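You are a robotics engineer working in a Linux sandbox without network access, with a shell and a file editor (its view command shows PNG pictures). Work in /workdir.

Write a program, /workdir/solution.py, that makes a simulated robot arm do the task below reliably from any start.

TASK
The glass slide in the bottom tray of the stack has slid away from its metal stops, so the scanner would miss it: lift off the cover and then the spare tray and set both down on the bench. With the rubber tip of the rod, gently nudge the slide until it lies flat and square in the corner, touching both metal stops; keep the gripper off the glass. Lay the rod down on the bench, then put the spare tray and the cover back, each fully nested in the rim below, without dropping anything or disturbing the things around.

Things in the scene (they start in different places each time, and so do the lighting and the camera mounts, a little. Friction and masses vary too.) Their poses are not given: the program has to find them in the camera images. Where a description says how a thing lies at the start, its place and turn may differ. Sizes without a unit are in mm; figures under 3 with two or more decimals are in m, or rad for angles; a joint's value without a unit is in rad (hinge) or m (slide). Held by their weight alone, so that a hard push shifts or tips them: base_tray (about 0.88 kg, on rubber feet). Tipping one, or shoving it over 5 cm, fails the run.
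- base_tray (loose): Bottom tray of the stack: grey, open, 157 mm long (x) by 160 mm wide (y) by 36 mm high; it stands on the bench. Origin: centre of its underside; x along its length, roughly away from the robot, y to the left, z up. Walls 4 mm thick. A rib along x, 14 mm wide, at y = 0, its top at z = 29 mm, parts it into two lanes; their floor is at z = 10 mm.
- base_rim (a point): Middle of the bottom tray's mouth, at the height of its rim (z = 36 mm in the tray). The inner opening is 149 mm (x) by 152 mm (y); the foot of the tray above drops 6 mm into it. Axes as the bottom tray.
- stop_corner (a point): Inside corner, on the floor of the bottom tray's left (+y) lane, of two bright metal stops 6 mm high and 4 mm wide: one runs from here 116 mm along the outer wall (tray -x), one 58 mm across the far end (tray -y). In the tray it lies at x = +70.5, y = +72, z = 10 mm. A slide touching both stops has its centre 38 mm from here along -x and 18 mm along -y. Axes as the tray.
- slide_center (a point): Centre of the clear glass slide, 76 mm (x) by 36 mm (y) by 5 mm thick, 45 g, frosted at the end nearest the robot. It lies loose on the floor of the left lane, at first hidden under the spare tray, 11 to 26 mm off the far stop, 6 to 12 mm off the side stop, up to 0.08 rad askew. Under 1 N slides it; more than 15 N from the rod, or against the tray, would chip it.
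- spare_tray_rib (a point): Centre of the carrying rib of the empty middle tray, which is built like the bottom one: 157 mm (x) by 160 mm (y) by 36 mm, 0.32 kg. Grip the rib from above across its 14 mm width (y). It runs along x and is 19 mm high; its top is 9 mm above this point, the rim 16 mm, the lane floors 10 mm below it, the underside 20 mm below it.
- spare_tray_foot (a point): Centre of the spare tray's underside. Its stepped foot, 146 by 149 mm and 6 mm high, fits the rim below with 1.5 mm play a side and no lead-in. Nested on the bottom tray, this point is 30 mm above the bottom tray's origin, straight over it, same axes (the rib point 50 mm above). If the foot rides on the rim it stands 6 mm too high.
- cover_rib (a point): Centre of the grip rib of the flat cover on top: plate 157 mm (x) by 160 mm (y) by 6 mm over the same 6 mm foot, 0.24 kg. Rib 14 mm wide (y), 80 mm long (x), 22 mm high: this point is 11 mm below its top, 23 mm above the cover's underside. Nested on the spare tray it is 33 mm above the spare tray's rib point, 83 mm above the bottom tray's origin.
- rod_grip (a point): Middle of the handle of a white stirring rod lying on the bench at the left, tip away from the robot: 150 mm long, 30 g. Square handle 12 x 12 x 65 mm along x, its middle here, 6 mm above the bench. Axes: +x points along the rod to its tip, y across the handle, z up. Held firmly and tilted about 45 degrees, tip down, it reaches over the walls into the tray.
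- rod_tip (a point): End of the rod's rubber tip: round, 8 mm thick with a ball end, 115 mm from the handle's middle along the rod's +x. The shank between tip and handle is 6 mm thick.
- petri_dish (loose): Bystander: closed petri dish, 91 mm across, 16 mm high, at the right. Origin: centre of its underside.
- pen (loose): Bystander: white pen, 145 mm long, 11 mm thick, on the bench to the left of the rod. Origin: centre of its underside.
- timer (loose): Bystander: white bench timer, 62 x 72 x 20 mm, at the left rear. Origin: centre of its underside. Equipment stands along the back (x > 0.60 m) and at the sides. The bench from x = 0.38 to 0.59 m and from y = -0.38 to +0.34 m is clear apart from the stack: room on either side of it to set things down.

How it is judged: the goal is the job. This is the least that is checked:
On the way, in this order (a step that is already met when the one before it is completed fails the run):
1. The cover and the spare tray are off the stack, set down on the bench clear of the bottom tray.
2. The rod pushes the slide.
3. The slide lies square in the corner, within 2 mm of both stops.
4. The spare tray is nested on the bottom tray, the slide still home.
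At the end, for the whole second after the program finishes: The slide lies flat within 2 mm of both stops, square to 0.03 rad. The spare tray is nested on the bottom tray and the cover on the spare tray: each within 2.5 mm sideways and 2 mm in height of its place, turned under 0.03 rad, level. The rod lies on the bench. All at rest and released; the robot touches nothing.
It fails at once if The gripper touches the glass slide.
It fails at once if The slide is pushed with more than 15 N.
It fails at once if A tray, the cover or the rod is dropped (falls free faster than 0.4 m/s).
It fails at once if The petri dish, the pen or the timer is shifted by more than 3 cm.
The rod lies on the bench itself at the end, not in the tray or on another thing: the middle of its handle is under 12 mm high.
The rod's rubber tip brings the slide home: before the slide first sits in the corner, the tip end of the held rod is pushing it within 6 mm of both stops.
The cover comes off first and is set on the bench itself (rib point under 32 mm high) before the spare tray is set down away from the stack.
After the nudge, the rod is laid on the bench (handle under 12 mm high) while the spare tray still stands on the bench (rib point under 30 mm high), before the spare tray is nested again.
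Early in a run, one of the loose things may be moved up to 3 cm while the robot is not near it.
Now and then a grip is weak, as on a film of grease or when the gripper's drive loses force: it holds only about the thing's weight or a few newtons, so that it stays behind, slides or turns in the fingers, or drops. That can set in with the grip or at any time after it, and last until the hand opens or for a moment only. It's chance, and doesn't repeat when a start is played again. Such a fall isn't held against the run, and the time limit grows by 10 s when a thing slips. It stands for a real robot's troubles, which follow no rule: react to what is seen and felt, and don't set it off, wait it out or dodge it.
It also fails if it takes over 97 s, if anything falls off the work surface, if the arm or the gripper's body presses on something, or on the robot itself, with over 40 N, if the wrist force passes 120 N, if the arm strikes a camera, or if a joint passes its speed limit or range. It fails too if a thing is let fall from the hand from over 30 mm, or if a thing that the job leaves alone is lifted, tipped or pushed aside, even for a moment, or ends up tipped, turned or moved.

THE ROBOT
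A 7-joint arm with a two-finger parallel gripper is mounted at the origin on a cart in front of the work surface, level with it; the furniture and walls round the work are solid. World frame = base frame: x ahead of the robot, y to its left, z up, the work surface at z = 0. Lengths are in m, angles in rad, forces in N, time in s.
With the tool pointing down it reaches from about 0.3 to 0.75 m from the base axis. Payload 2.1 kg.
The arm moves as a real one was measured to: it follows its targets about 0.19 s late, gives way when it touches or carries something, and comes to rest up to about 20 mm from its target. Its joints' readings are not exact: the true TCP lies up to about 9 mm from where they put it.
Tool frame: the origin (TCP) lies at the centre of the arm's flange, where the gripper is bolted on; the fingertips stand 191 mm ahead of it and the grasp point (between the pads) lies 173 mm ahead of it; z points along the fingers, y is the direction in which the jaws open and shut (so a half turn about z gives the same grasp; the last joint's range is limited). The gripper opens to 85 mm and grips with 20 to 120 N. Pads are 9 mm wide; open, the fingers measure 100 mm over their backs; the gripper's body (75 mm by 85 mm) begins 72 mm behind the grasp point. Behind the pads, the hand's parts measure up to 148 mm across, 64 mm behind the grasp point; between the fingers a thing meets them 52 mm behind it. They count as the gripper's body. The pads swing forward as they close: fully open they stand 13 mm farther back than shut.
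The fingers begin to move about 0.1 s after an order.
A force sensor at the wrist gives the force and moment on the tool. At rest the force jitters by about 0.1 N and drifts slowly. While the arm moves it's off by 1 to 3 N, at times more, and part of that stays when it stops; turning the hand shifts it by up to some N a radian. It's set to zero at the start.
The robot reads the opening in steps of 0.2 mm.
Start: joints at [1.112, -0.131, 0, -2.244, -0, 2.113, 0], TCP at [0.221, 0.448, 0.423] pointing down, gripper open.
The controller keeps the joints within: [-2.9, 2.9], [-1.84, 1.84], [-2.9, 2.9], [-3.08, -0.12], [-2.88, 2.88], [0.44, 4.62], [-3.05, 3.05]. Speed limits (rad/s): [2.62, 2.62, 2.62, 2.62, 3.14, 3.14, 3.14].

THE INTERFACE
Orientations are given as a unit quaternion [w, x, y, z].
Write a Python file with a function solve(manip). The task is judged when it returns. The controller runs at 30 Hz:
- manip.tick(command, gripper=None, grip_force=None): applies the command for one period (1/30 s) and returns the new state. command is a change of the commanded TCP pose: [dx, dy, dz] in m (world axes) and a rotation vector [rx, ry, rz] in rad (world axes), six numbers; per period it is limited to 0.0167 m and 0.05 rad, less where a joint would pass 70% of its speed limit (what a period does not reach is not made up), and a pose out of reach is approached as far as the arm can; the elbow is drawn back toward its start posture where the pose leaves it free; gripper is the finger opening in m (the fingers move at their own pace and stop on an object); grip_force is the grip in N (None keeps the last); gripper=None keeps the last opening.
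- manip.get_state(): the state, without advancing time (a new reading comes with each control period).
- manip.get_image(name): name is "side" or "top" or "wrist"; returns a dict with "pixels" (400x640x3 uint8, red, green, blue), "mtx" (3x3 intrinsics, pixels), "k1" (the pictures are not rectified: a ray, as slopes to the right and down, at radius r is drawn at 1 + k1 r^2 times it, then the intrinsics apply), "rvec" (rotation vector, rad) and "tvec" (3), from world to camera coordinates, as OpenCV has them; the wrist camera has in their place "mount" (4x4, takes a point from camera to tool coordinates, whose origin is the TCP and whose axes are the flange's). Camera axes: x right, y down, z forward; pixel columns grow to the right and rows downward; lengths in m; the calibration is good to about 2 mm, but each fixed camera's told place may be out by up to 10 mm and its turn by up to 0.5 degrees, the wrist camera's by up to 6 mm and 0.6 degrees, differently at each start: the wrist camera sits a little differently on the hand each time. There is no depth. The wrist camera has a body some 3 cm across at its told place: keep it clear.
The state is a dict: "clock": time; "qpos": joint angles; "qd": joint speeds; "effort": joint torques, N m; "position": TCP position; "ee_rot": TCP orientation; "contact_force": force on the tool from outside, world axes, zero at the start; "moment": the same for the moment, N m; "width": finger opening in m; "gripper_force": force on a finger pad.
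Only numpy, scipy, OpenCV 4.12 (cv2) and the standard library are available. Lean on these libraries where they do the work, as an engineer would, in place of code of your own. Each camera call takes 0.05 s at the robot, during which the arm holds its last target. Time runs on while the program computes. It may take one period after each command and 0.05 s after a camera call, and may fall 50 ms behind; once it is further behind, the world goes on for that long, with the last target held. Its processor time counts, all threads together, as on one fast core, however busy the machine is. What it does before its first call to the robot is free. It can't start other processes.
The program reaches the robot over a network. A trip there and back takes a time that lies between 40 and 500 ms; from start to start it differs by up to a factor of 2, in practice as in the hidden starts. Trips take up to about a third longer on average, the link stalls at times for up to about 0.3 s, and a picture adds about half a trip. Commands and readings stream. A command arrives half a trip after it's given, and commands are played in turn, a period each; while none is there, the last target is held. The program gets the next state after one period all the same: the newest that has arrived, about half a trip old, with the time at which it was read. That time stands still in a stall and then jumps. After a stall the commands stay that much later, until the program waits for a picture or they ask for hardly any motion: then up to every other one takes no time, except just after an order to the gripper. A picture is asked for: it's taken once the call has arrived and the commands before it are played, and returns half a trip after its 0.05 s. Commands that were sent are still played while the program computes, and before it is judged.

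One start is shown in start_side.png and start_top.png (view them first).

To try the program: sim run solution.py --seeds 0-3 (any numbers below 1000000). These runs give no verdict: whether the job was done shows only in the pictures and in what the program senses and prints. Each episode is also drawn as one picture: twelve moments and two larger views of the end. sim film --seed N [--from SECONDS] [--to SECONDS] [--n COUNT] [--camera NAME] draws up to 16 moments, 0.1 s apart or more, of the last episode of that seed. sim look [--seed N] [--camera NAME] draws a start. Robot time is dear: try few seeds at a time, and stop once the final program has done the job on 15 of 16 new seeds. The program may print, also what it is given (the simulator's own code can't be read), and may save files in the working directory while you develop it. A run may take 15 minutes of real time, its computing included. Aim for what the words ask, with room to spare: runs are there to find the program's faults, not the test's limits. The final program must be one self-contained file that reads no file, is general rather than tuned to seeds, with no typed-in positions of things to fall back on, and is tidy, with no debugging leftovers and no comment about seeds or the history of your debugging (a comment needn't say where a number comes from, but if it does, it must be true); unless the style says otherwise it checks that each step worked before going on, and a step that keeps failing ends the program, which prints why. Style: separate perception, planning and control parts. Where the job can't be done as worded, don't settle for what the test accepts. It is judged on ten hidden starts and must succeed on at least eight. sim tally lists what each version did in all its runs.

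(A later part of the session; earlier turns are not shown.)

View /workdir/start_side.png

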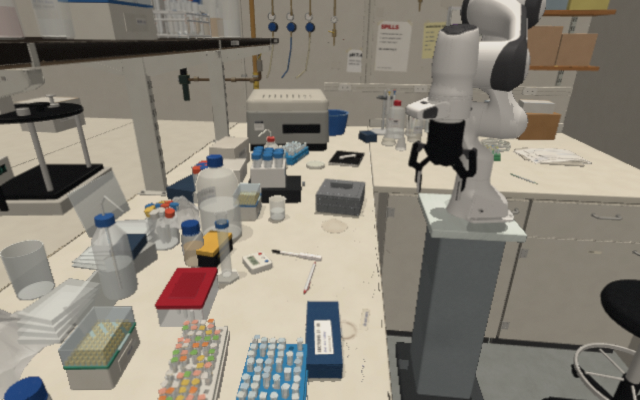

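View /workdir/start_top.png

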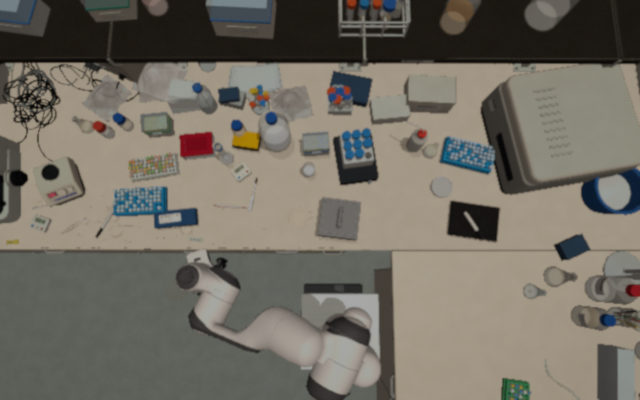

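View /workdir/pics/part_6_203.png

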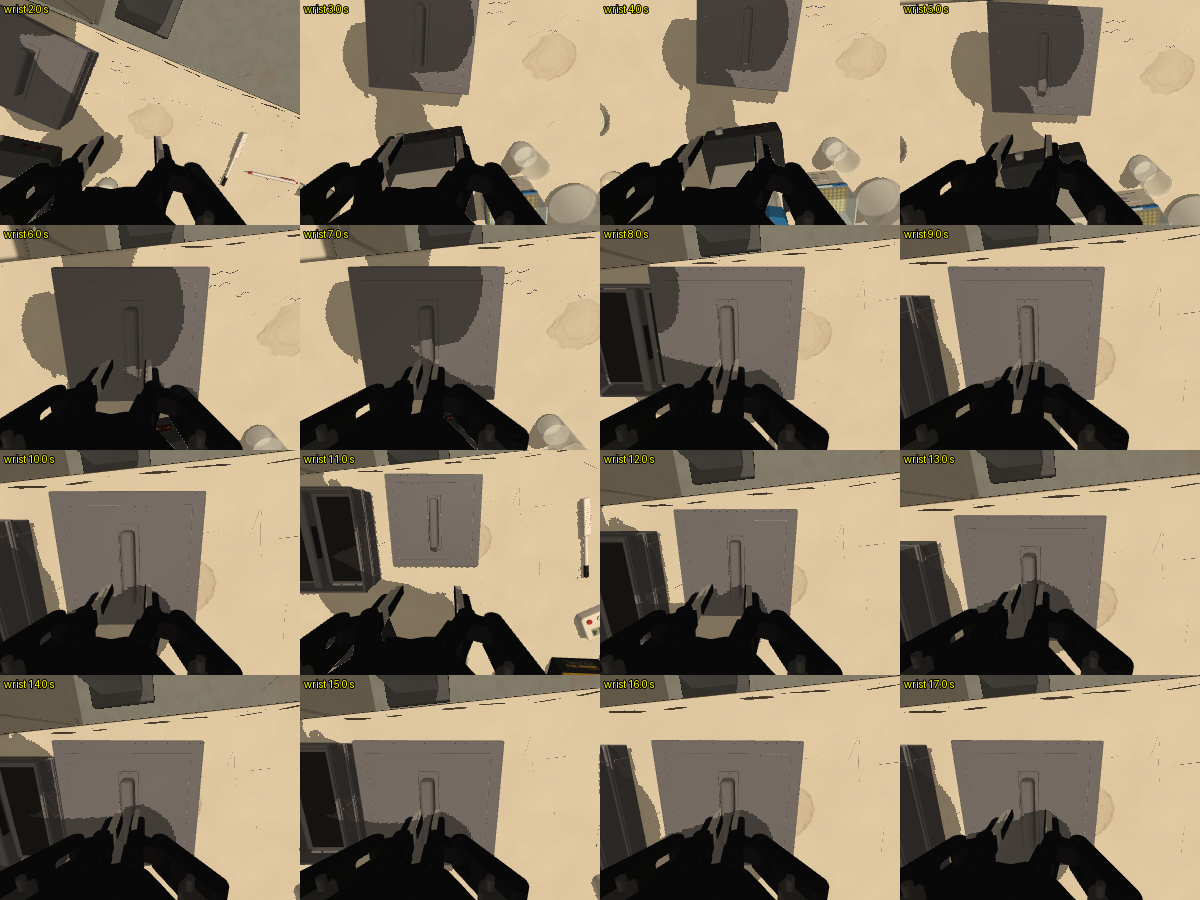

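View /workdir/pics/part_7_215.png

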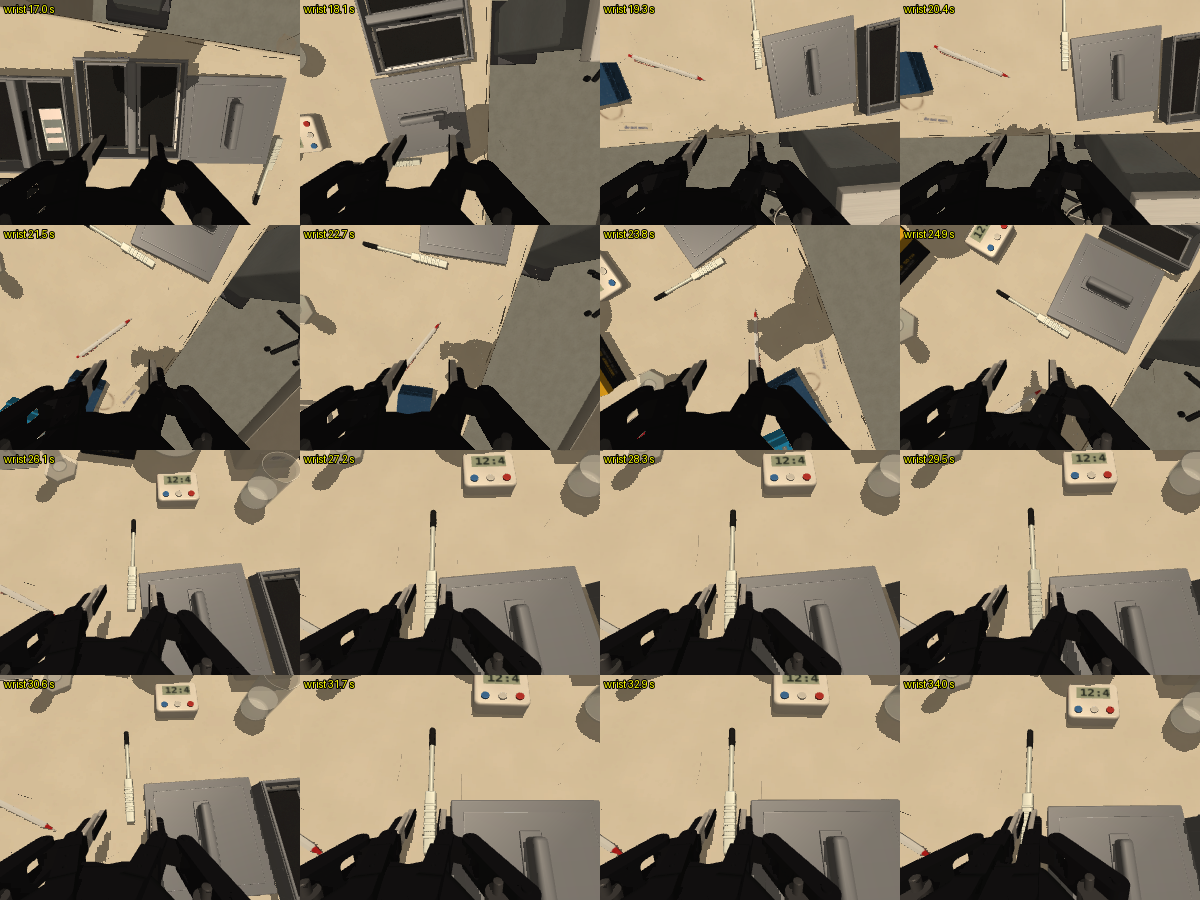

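```bash
cd /workdir && cat > dev/check16.py <<'E'
import re, subprocess, cv2, numpy as np
def film(seed, t, cam):
    o = subprocess.run(f"sim film --seed {seed} --from {t:.2f} --to {t+0.1:.2f} --n 1 --camera {cam}", shell=True, capture_output=True, text=True)
    m = re.search(r"picture: (\S+)", o.stdout)
    if not m: print(o.stdout, o.stderr); return None
    return cv2.imread(m.group(1))
slides, ends, tops = [], [], []
for s in range(200, 216):
    txt = open(f"out/{s}.txt").read()
    t = float(re.findall(r"([\d.]+) s  gaps", txt)[-1])
    im = film(s, t, "wrist")
    if s == 200: print(im.shape)
    slides.append(im)
    f = cv2.imread(re.search(r"picture: (\S+)", txt).group(1))
    ends.append(f[675:, :600]); tops.append(f[675:, 600:])
def sheet(ims, name, size):
    out = []
    for s, im in zip(range(200, 216), ims):
        im = cv2.resize(im, size, interpolation=cv2.INTER_AREA)
        cv2.putText(im, str(s), (size[0]-60, 22), 0, 0.7, (0, 0, 255), 2); out.append(im)
    cv2.imwrite(name, np.vstack([np.hstack(out[i:i+4]) for i in range(0, 16, 4)]))
for s, im in zip(range(200,216), slides): cv2.imwrite(f"out/slide_{s}.png", im)
sheet(slides, "out/slides16.png", (440, 330)); sheet(ends, "out/ends16.png", (440, 330))
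sheet([t[110:330, 130:470] for t in tops], "out/tops16.png", (440, 285))
E
python3 dev/check16.py; sim tally | tail -1
```

```text
(450, 1200, 3)
version 30, solution.py as it stands: 16 runs, on seeds 200-215; peak wrist force 14 N, highest fall 2 mm, largest shift of a thing to be left alone 0 mm
```

View /workdir/out/slide_204.png

View /workdir/out/ends16.png

View /workdir/out/tops16.png

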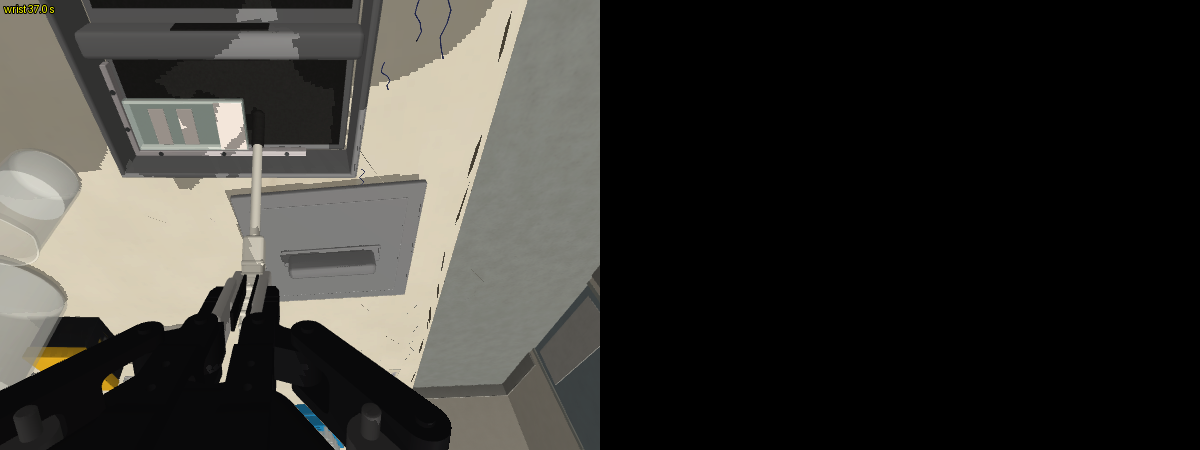

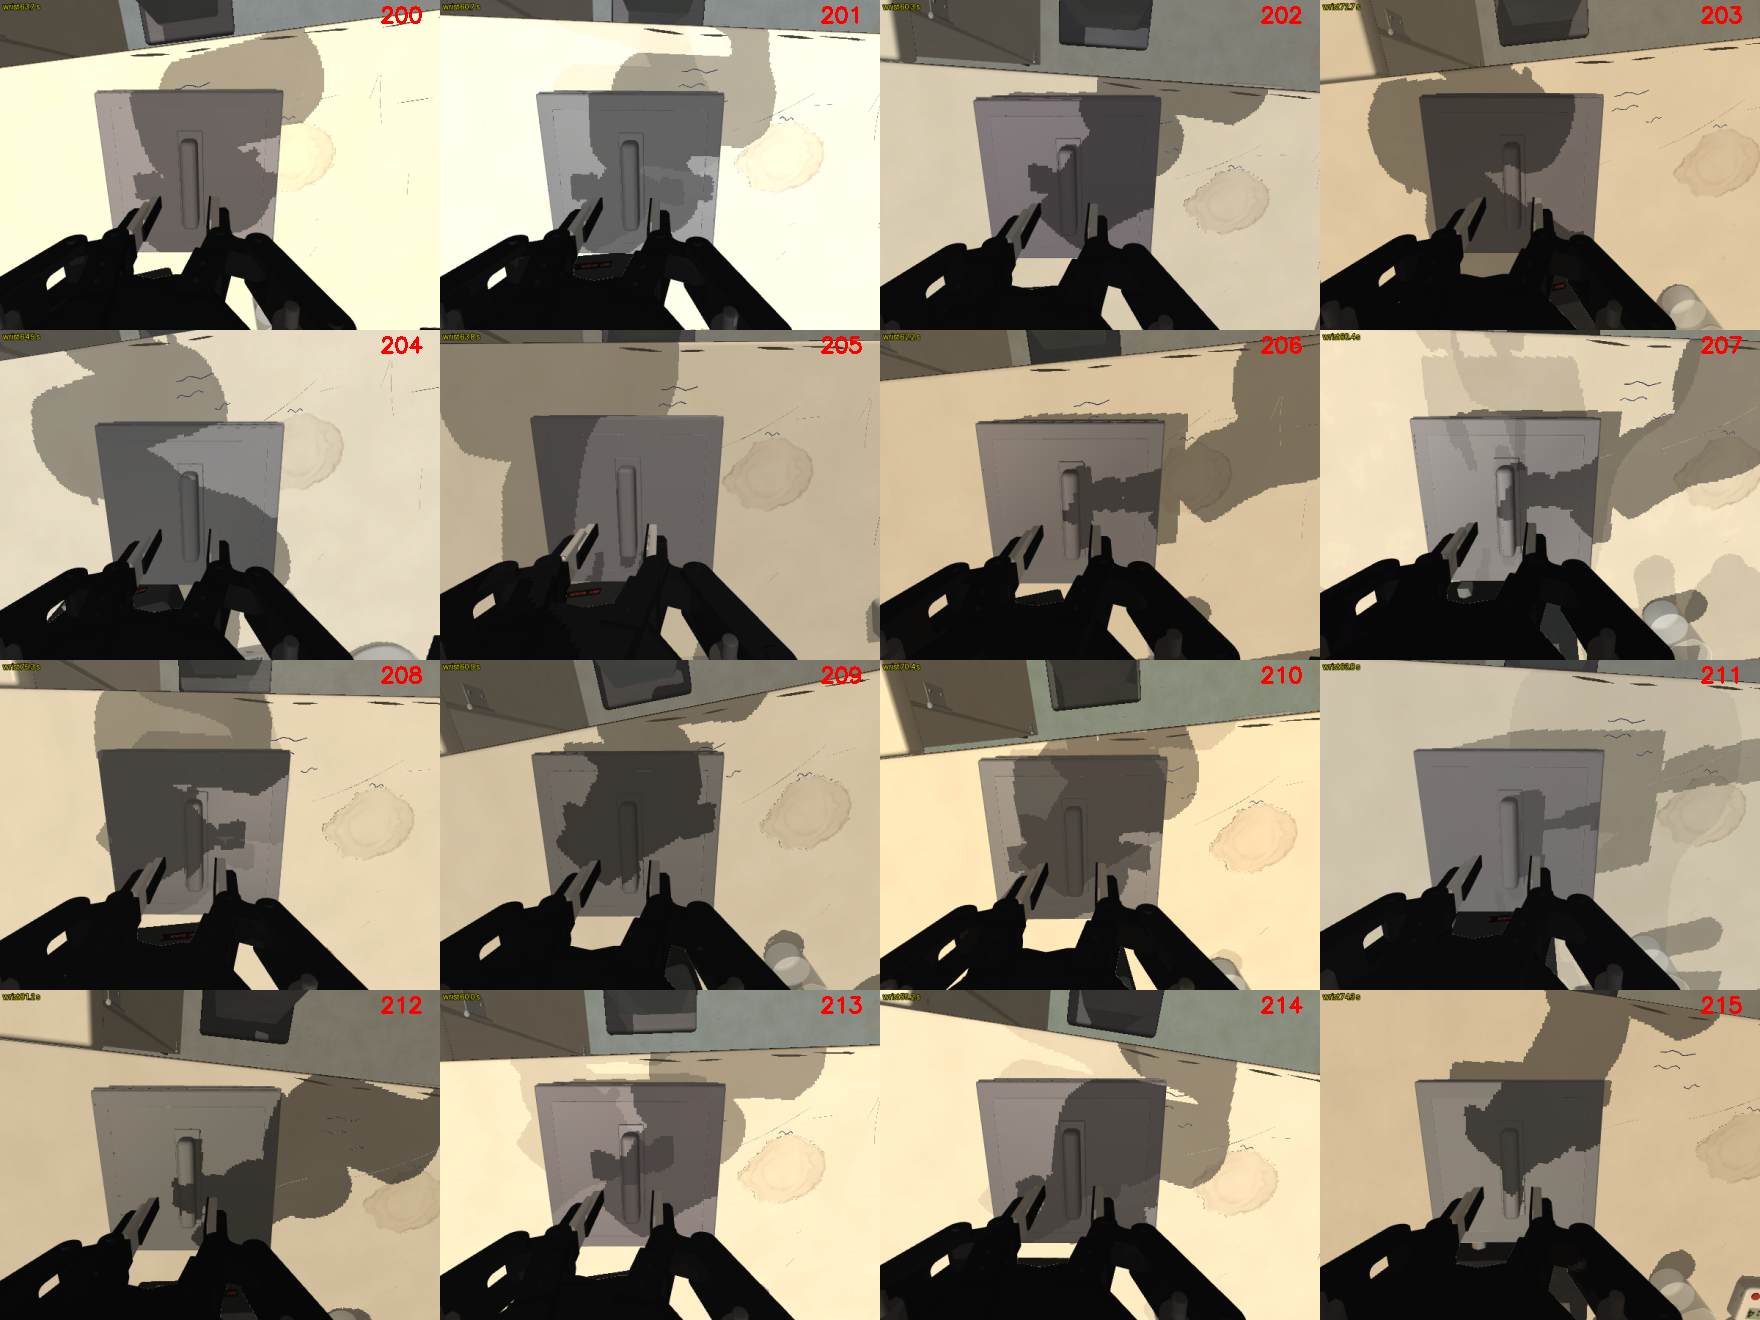

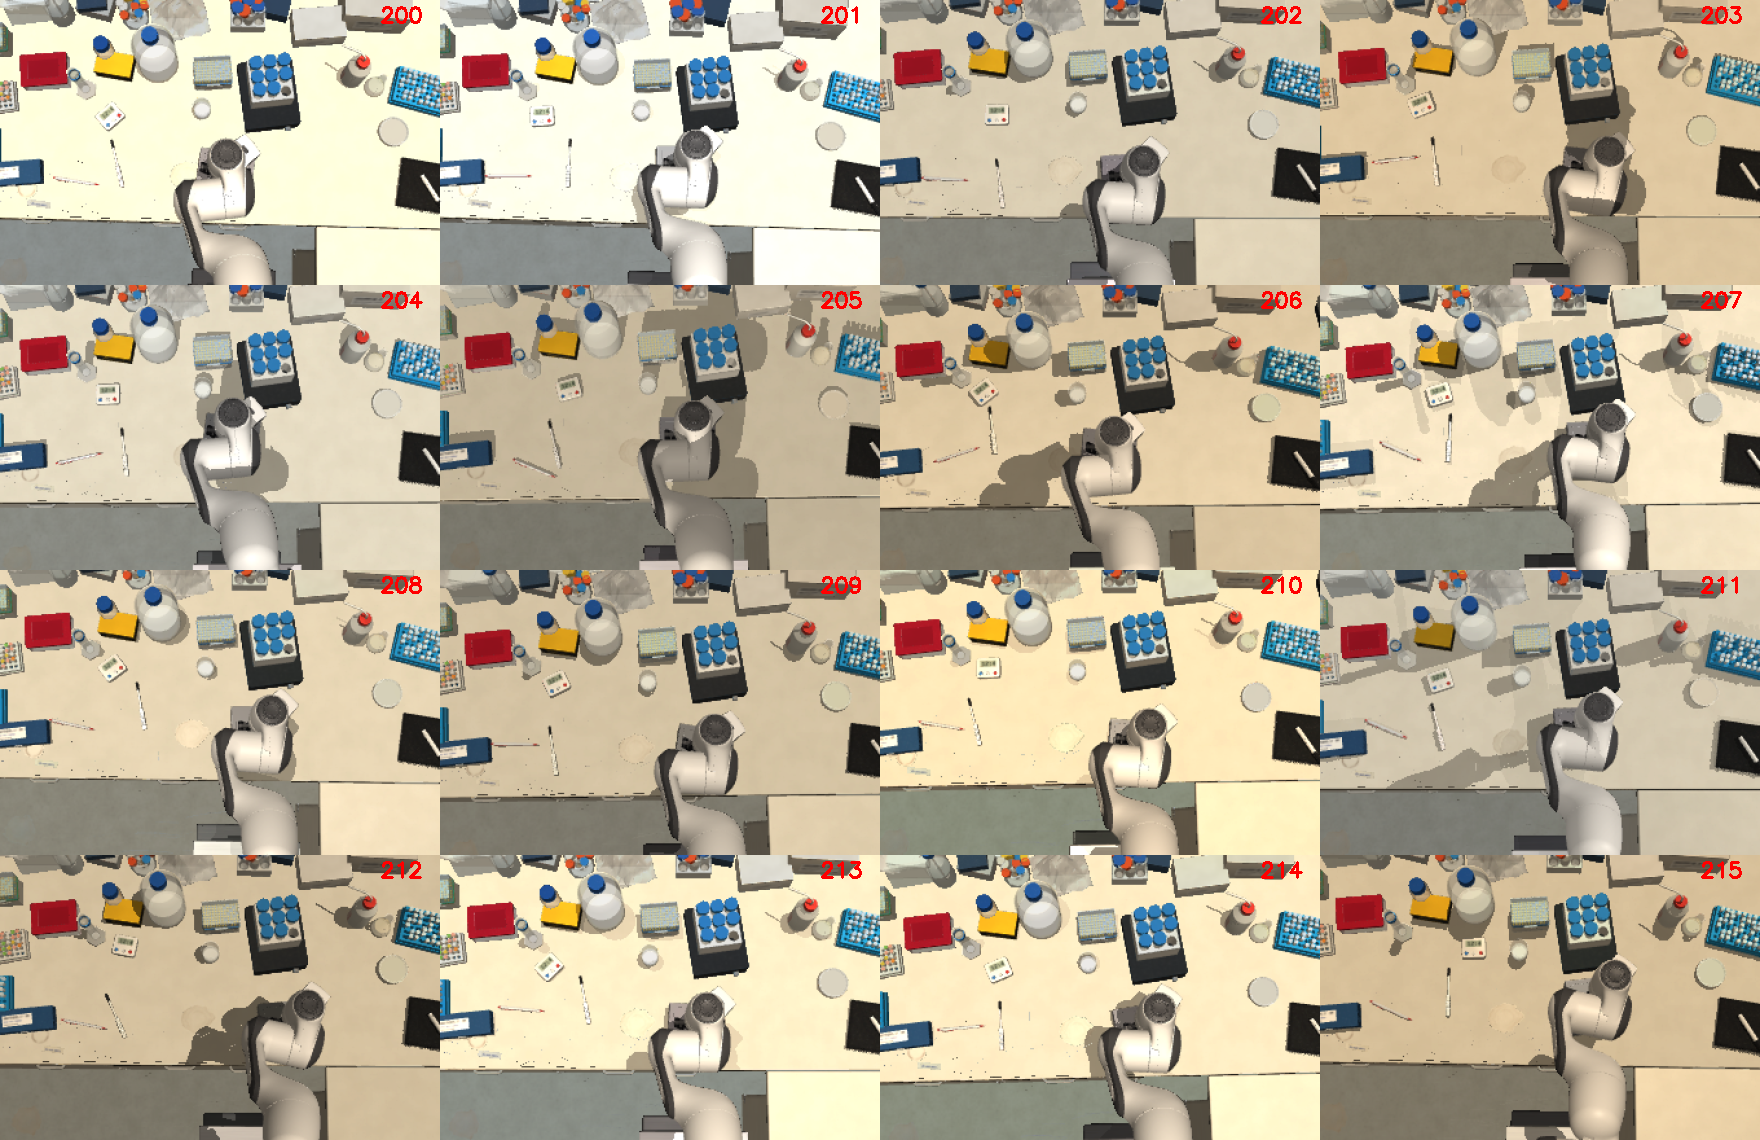

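```bash
cd /workdir && python3 - <<'E'
import cv2, numpy as np
out=[]
for s in range(200,216):
    im=cv2.imread(f"out/slide_{s}.png")[40:220,60:300]
    im=cv2.resize(im,(480,360),interpolation=cv2.INTER_CUBIC)
    cv2.putText(im,str(s),(410,24),0,0.8,(0,0,255),2); out.append(im)
cv2.imwrite("out/slides16.png",np.vstack([np.hstack(out[i:i+4]) for i in range(0,16,4)]))
E
sim film --seed 215 --from 22 --to 33 --n 4 --camera top; md5sum solution.py; grep -n "^import\|^from\|open(" solution.py; grep -n "^# [A-Z].*" solution.py | head -20
```

View /workdir/out/slides16.png

```text
picture: /workdir/pics/part_24_215.png
308658b073ccf48f8d624a8ddd5c5b3d  solution.py
8:from collections import deque
9:from dataclasses import dataclass
11:import cv2
12:import numpy as np
13:from scipy.spatial.transform import Rotation
27:# Geometry
82:# Perception
150:# A model is an array of segments: start, end, and what lies to the left of the
600:# Planning
767:# Control
772:# Links as modified Denavit-Hartenberg parameters (a, d, alpha).
776:# The arm is a spring and damper, part per joint and part at the flange, with
1040:# The job
```

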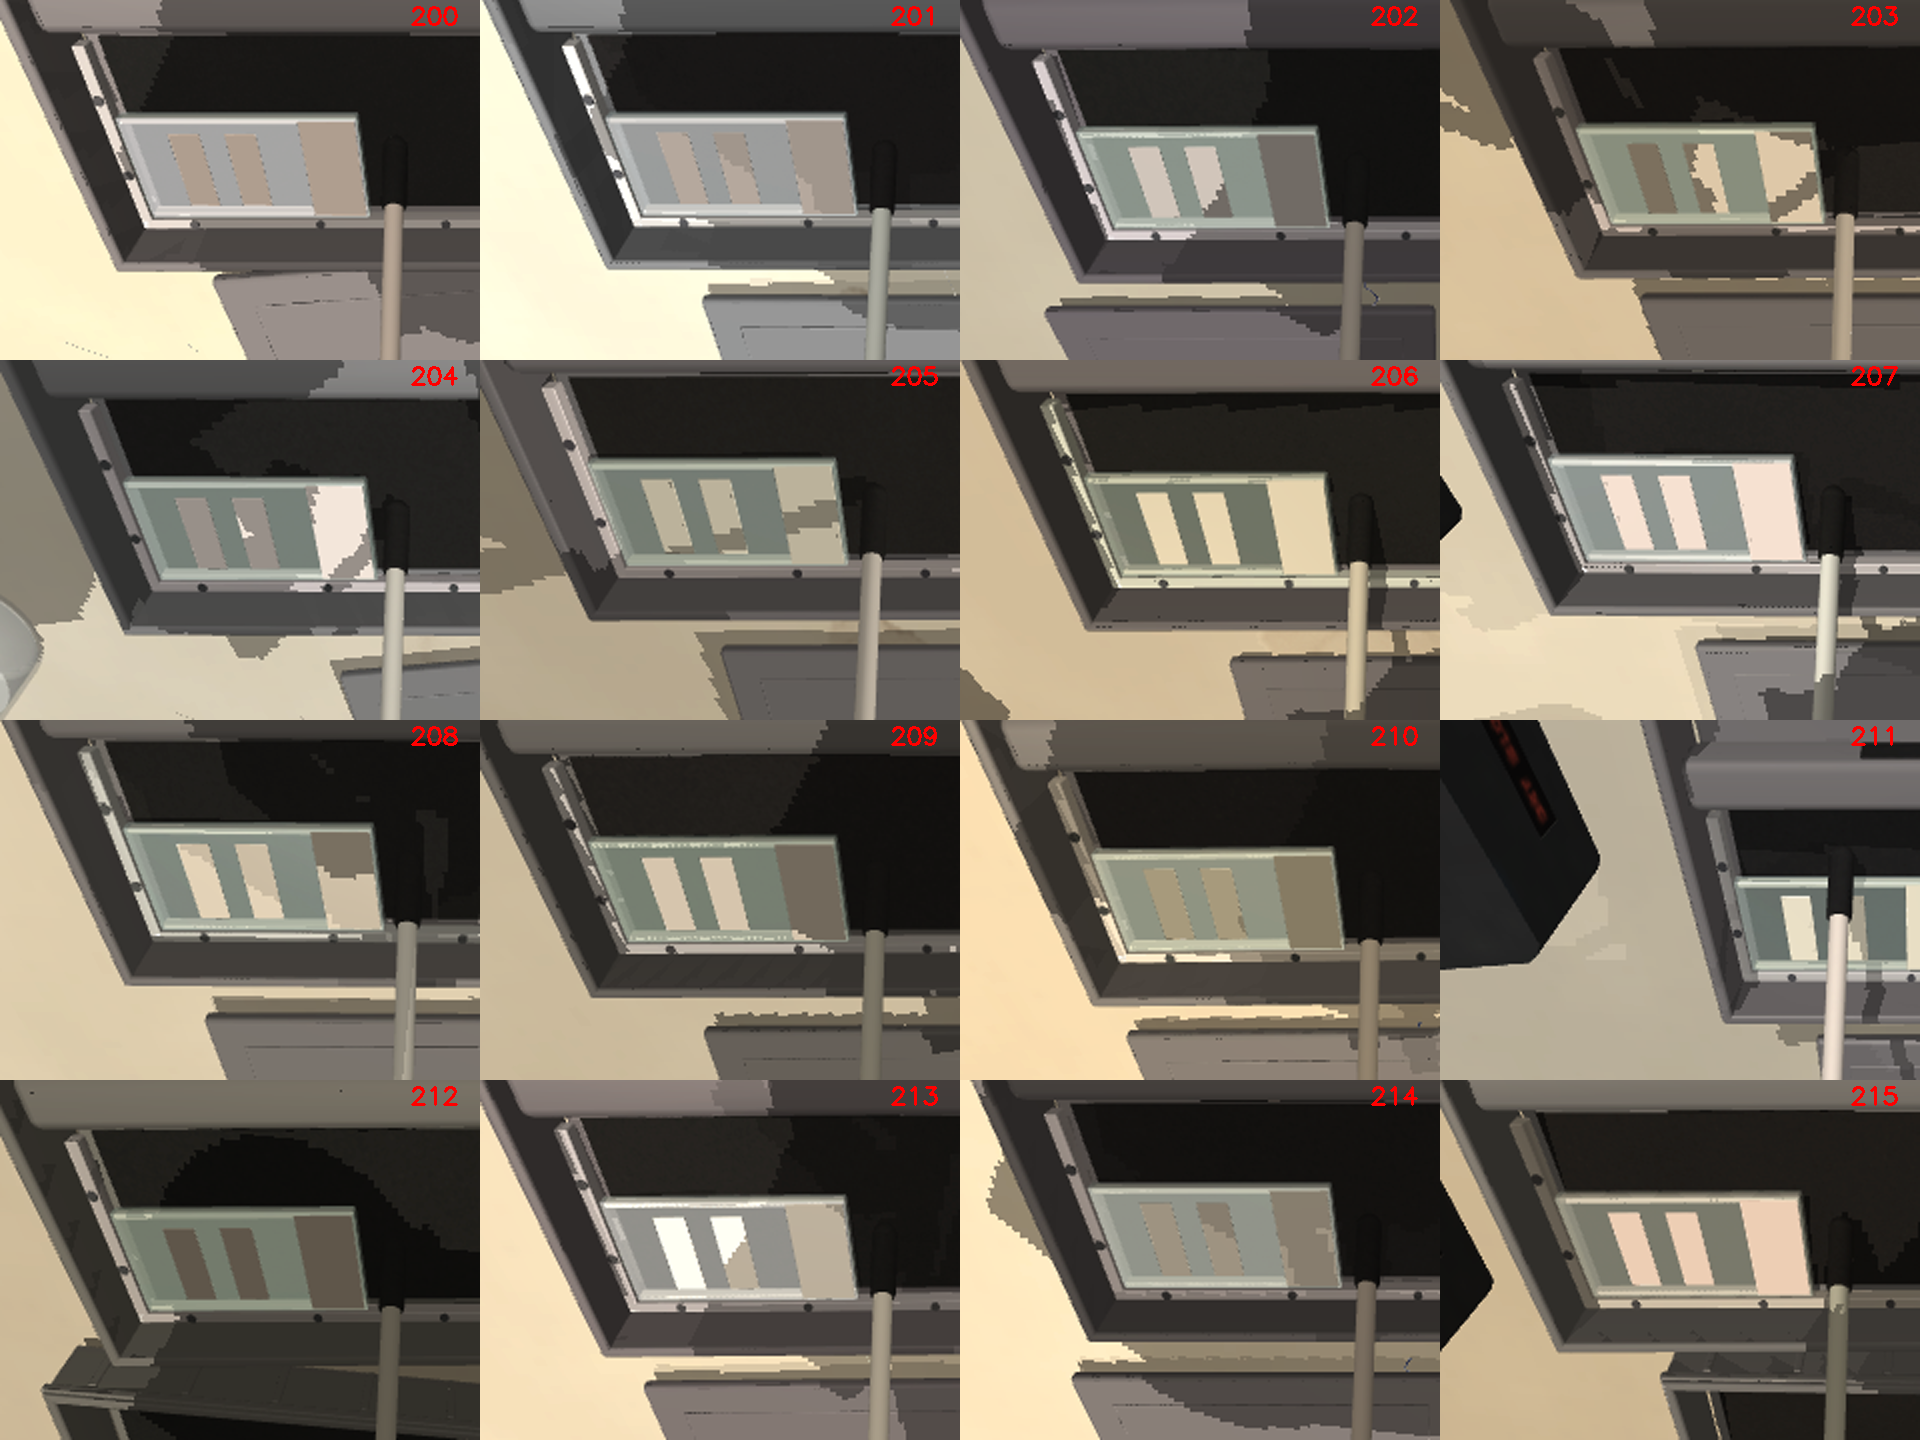

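View /workdir/pics/part_24_215.png

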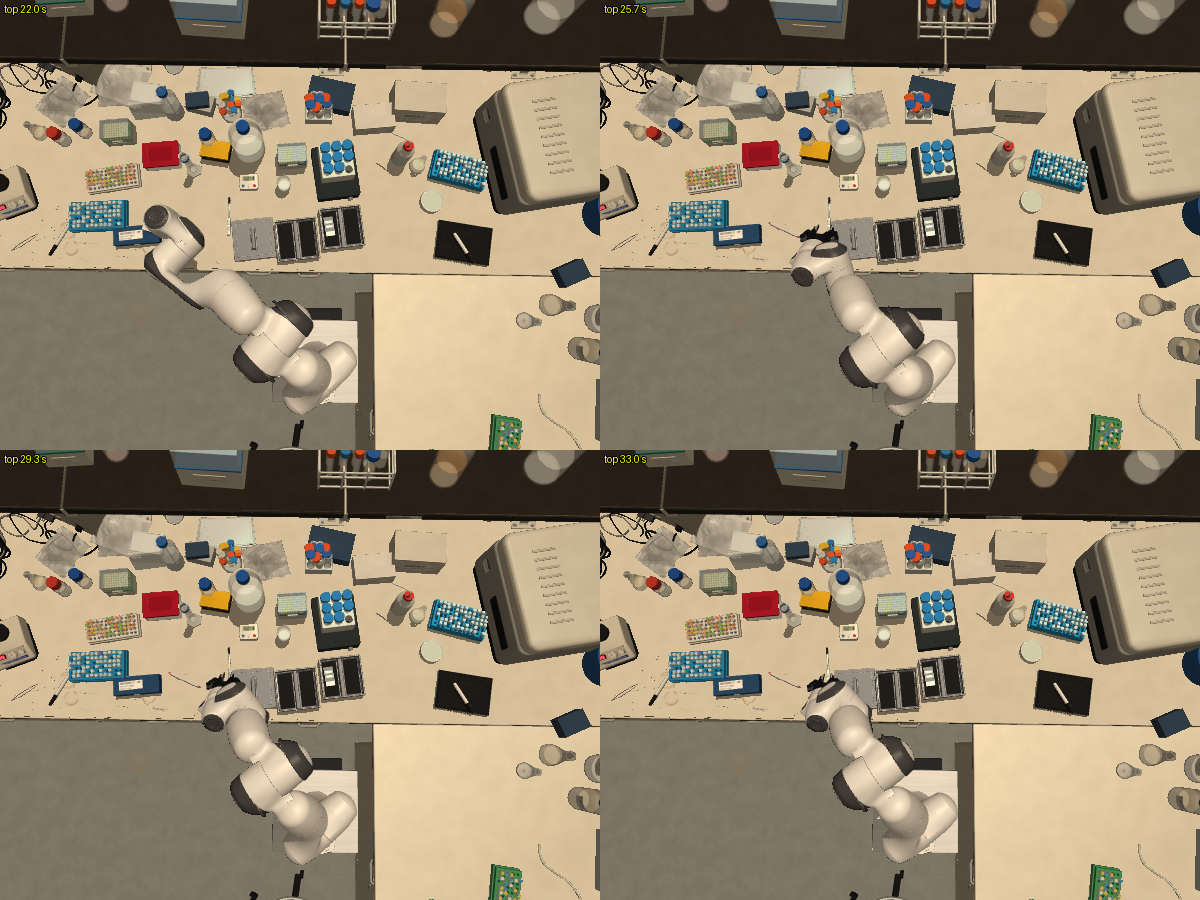

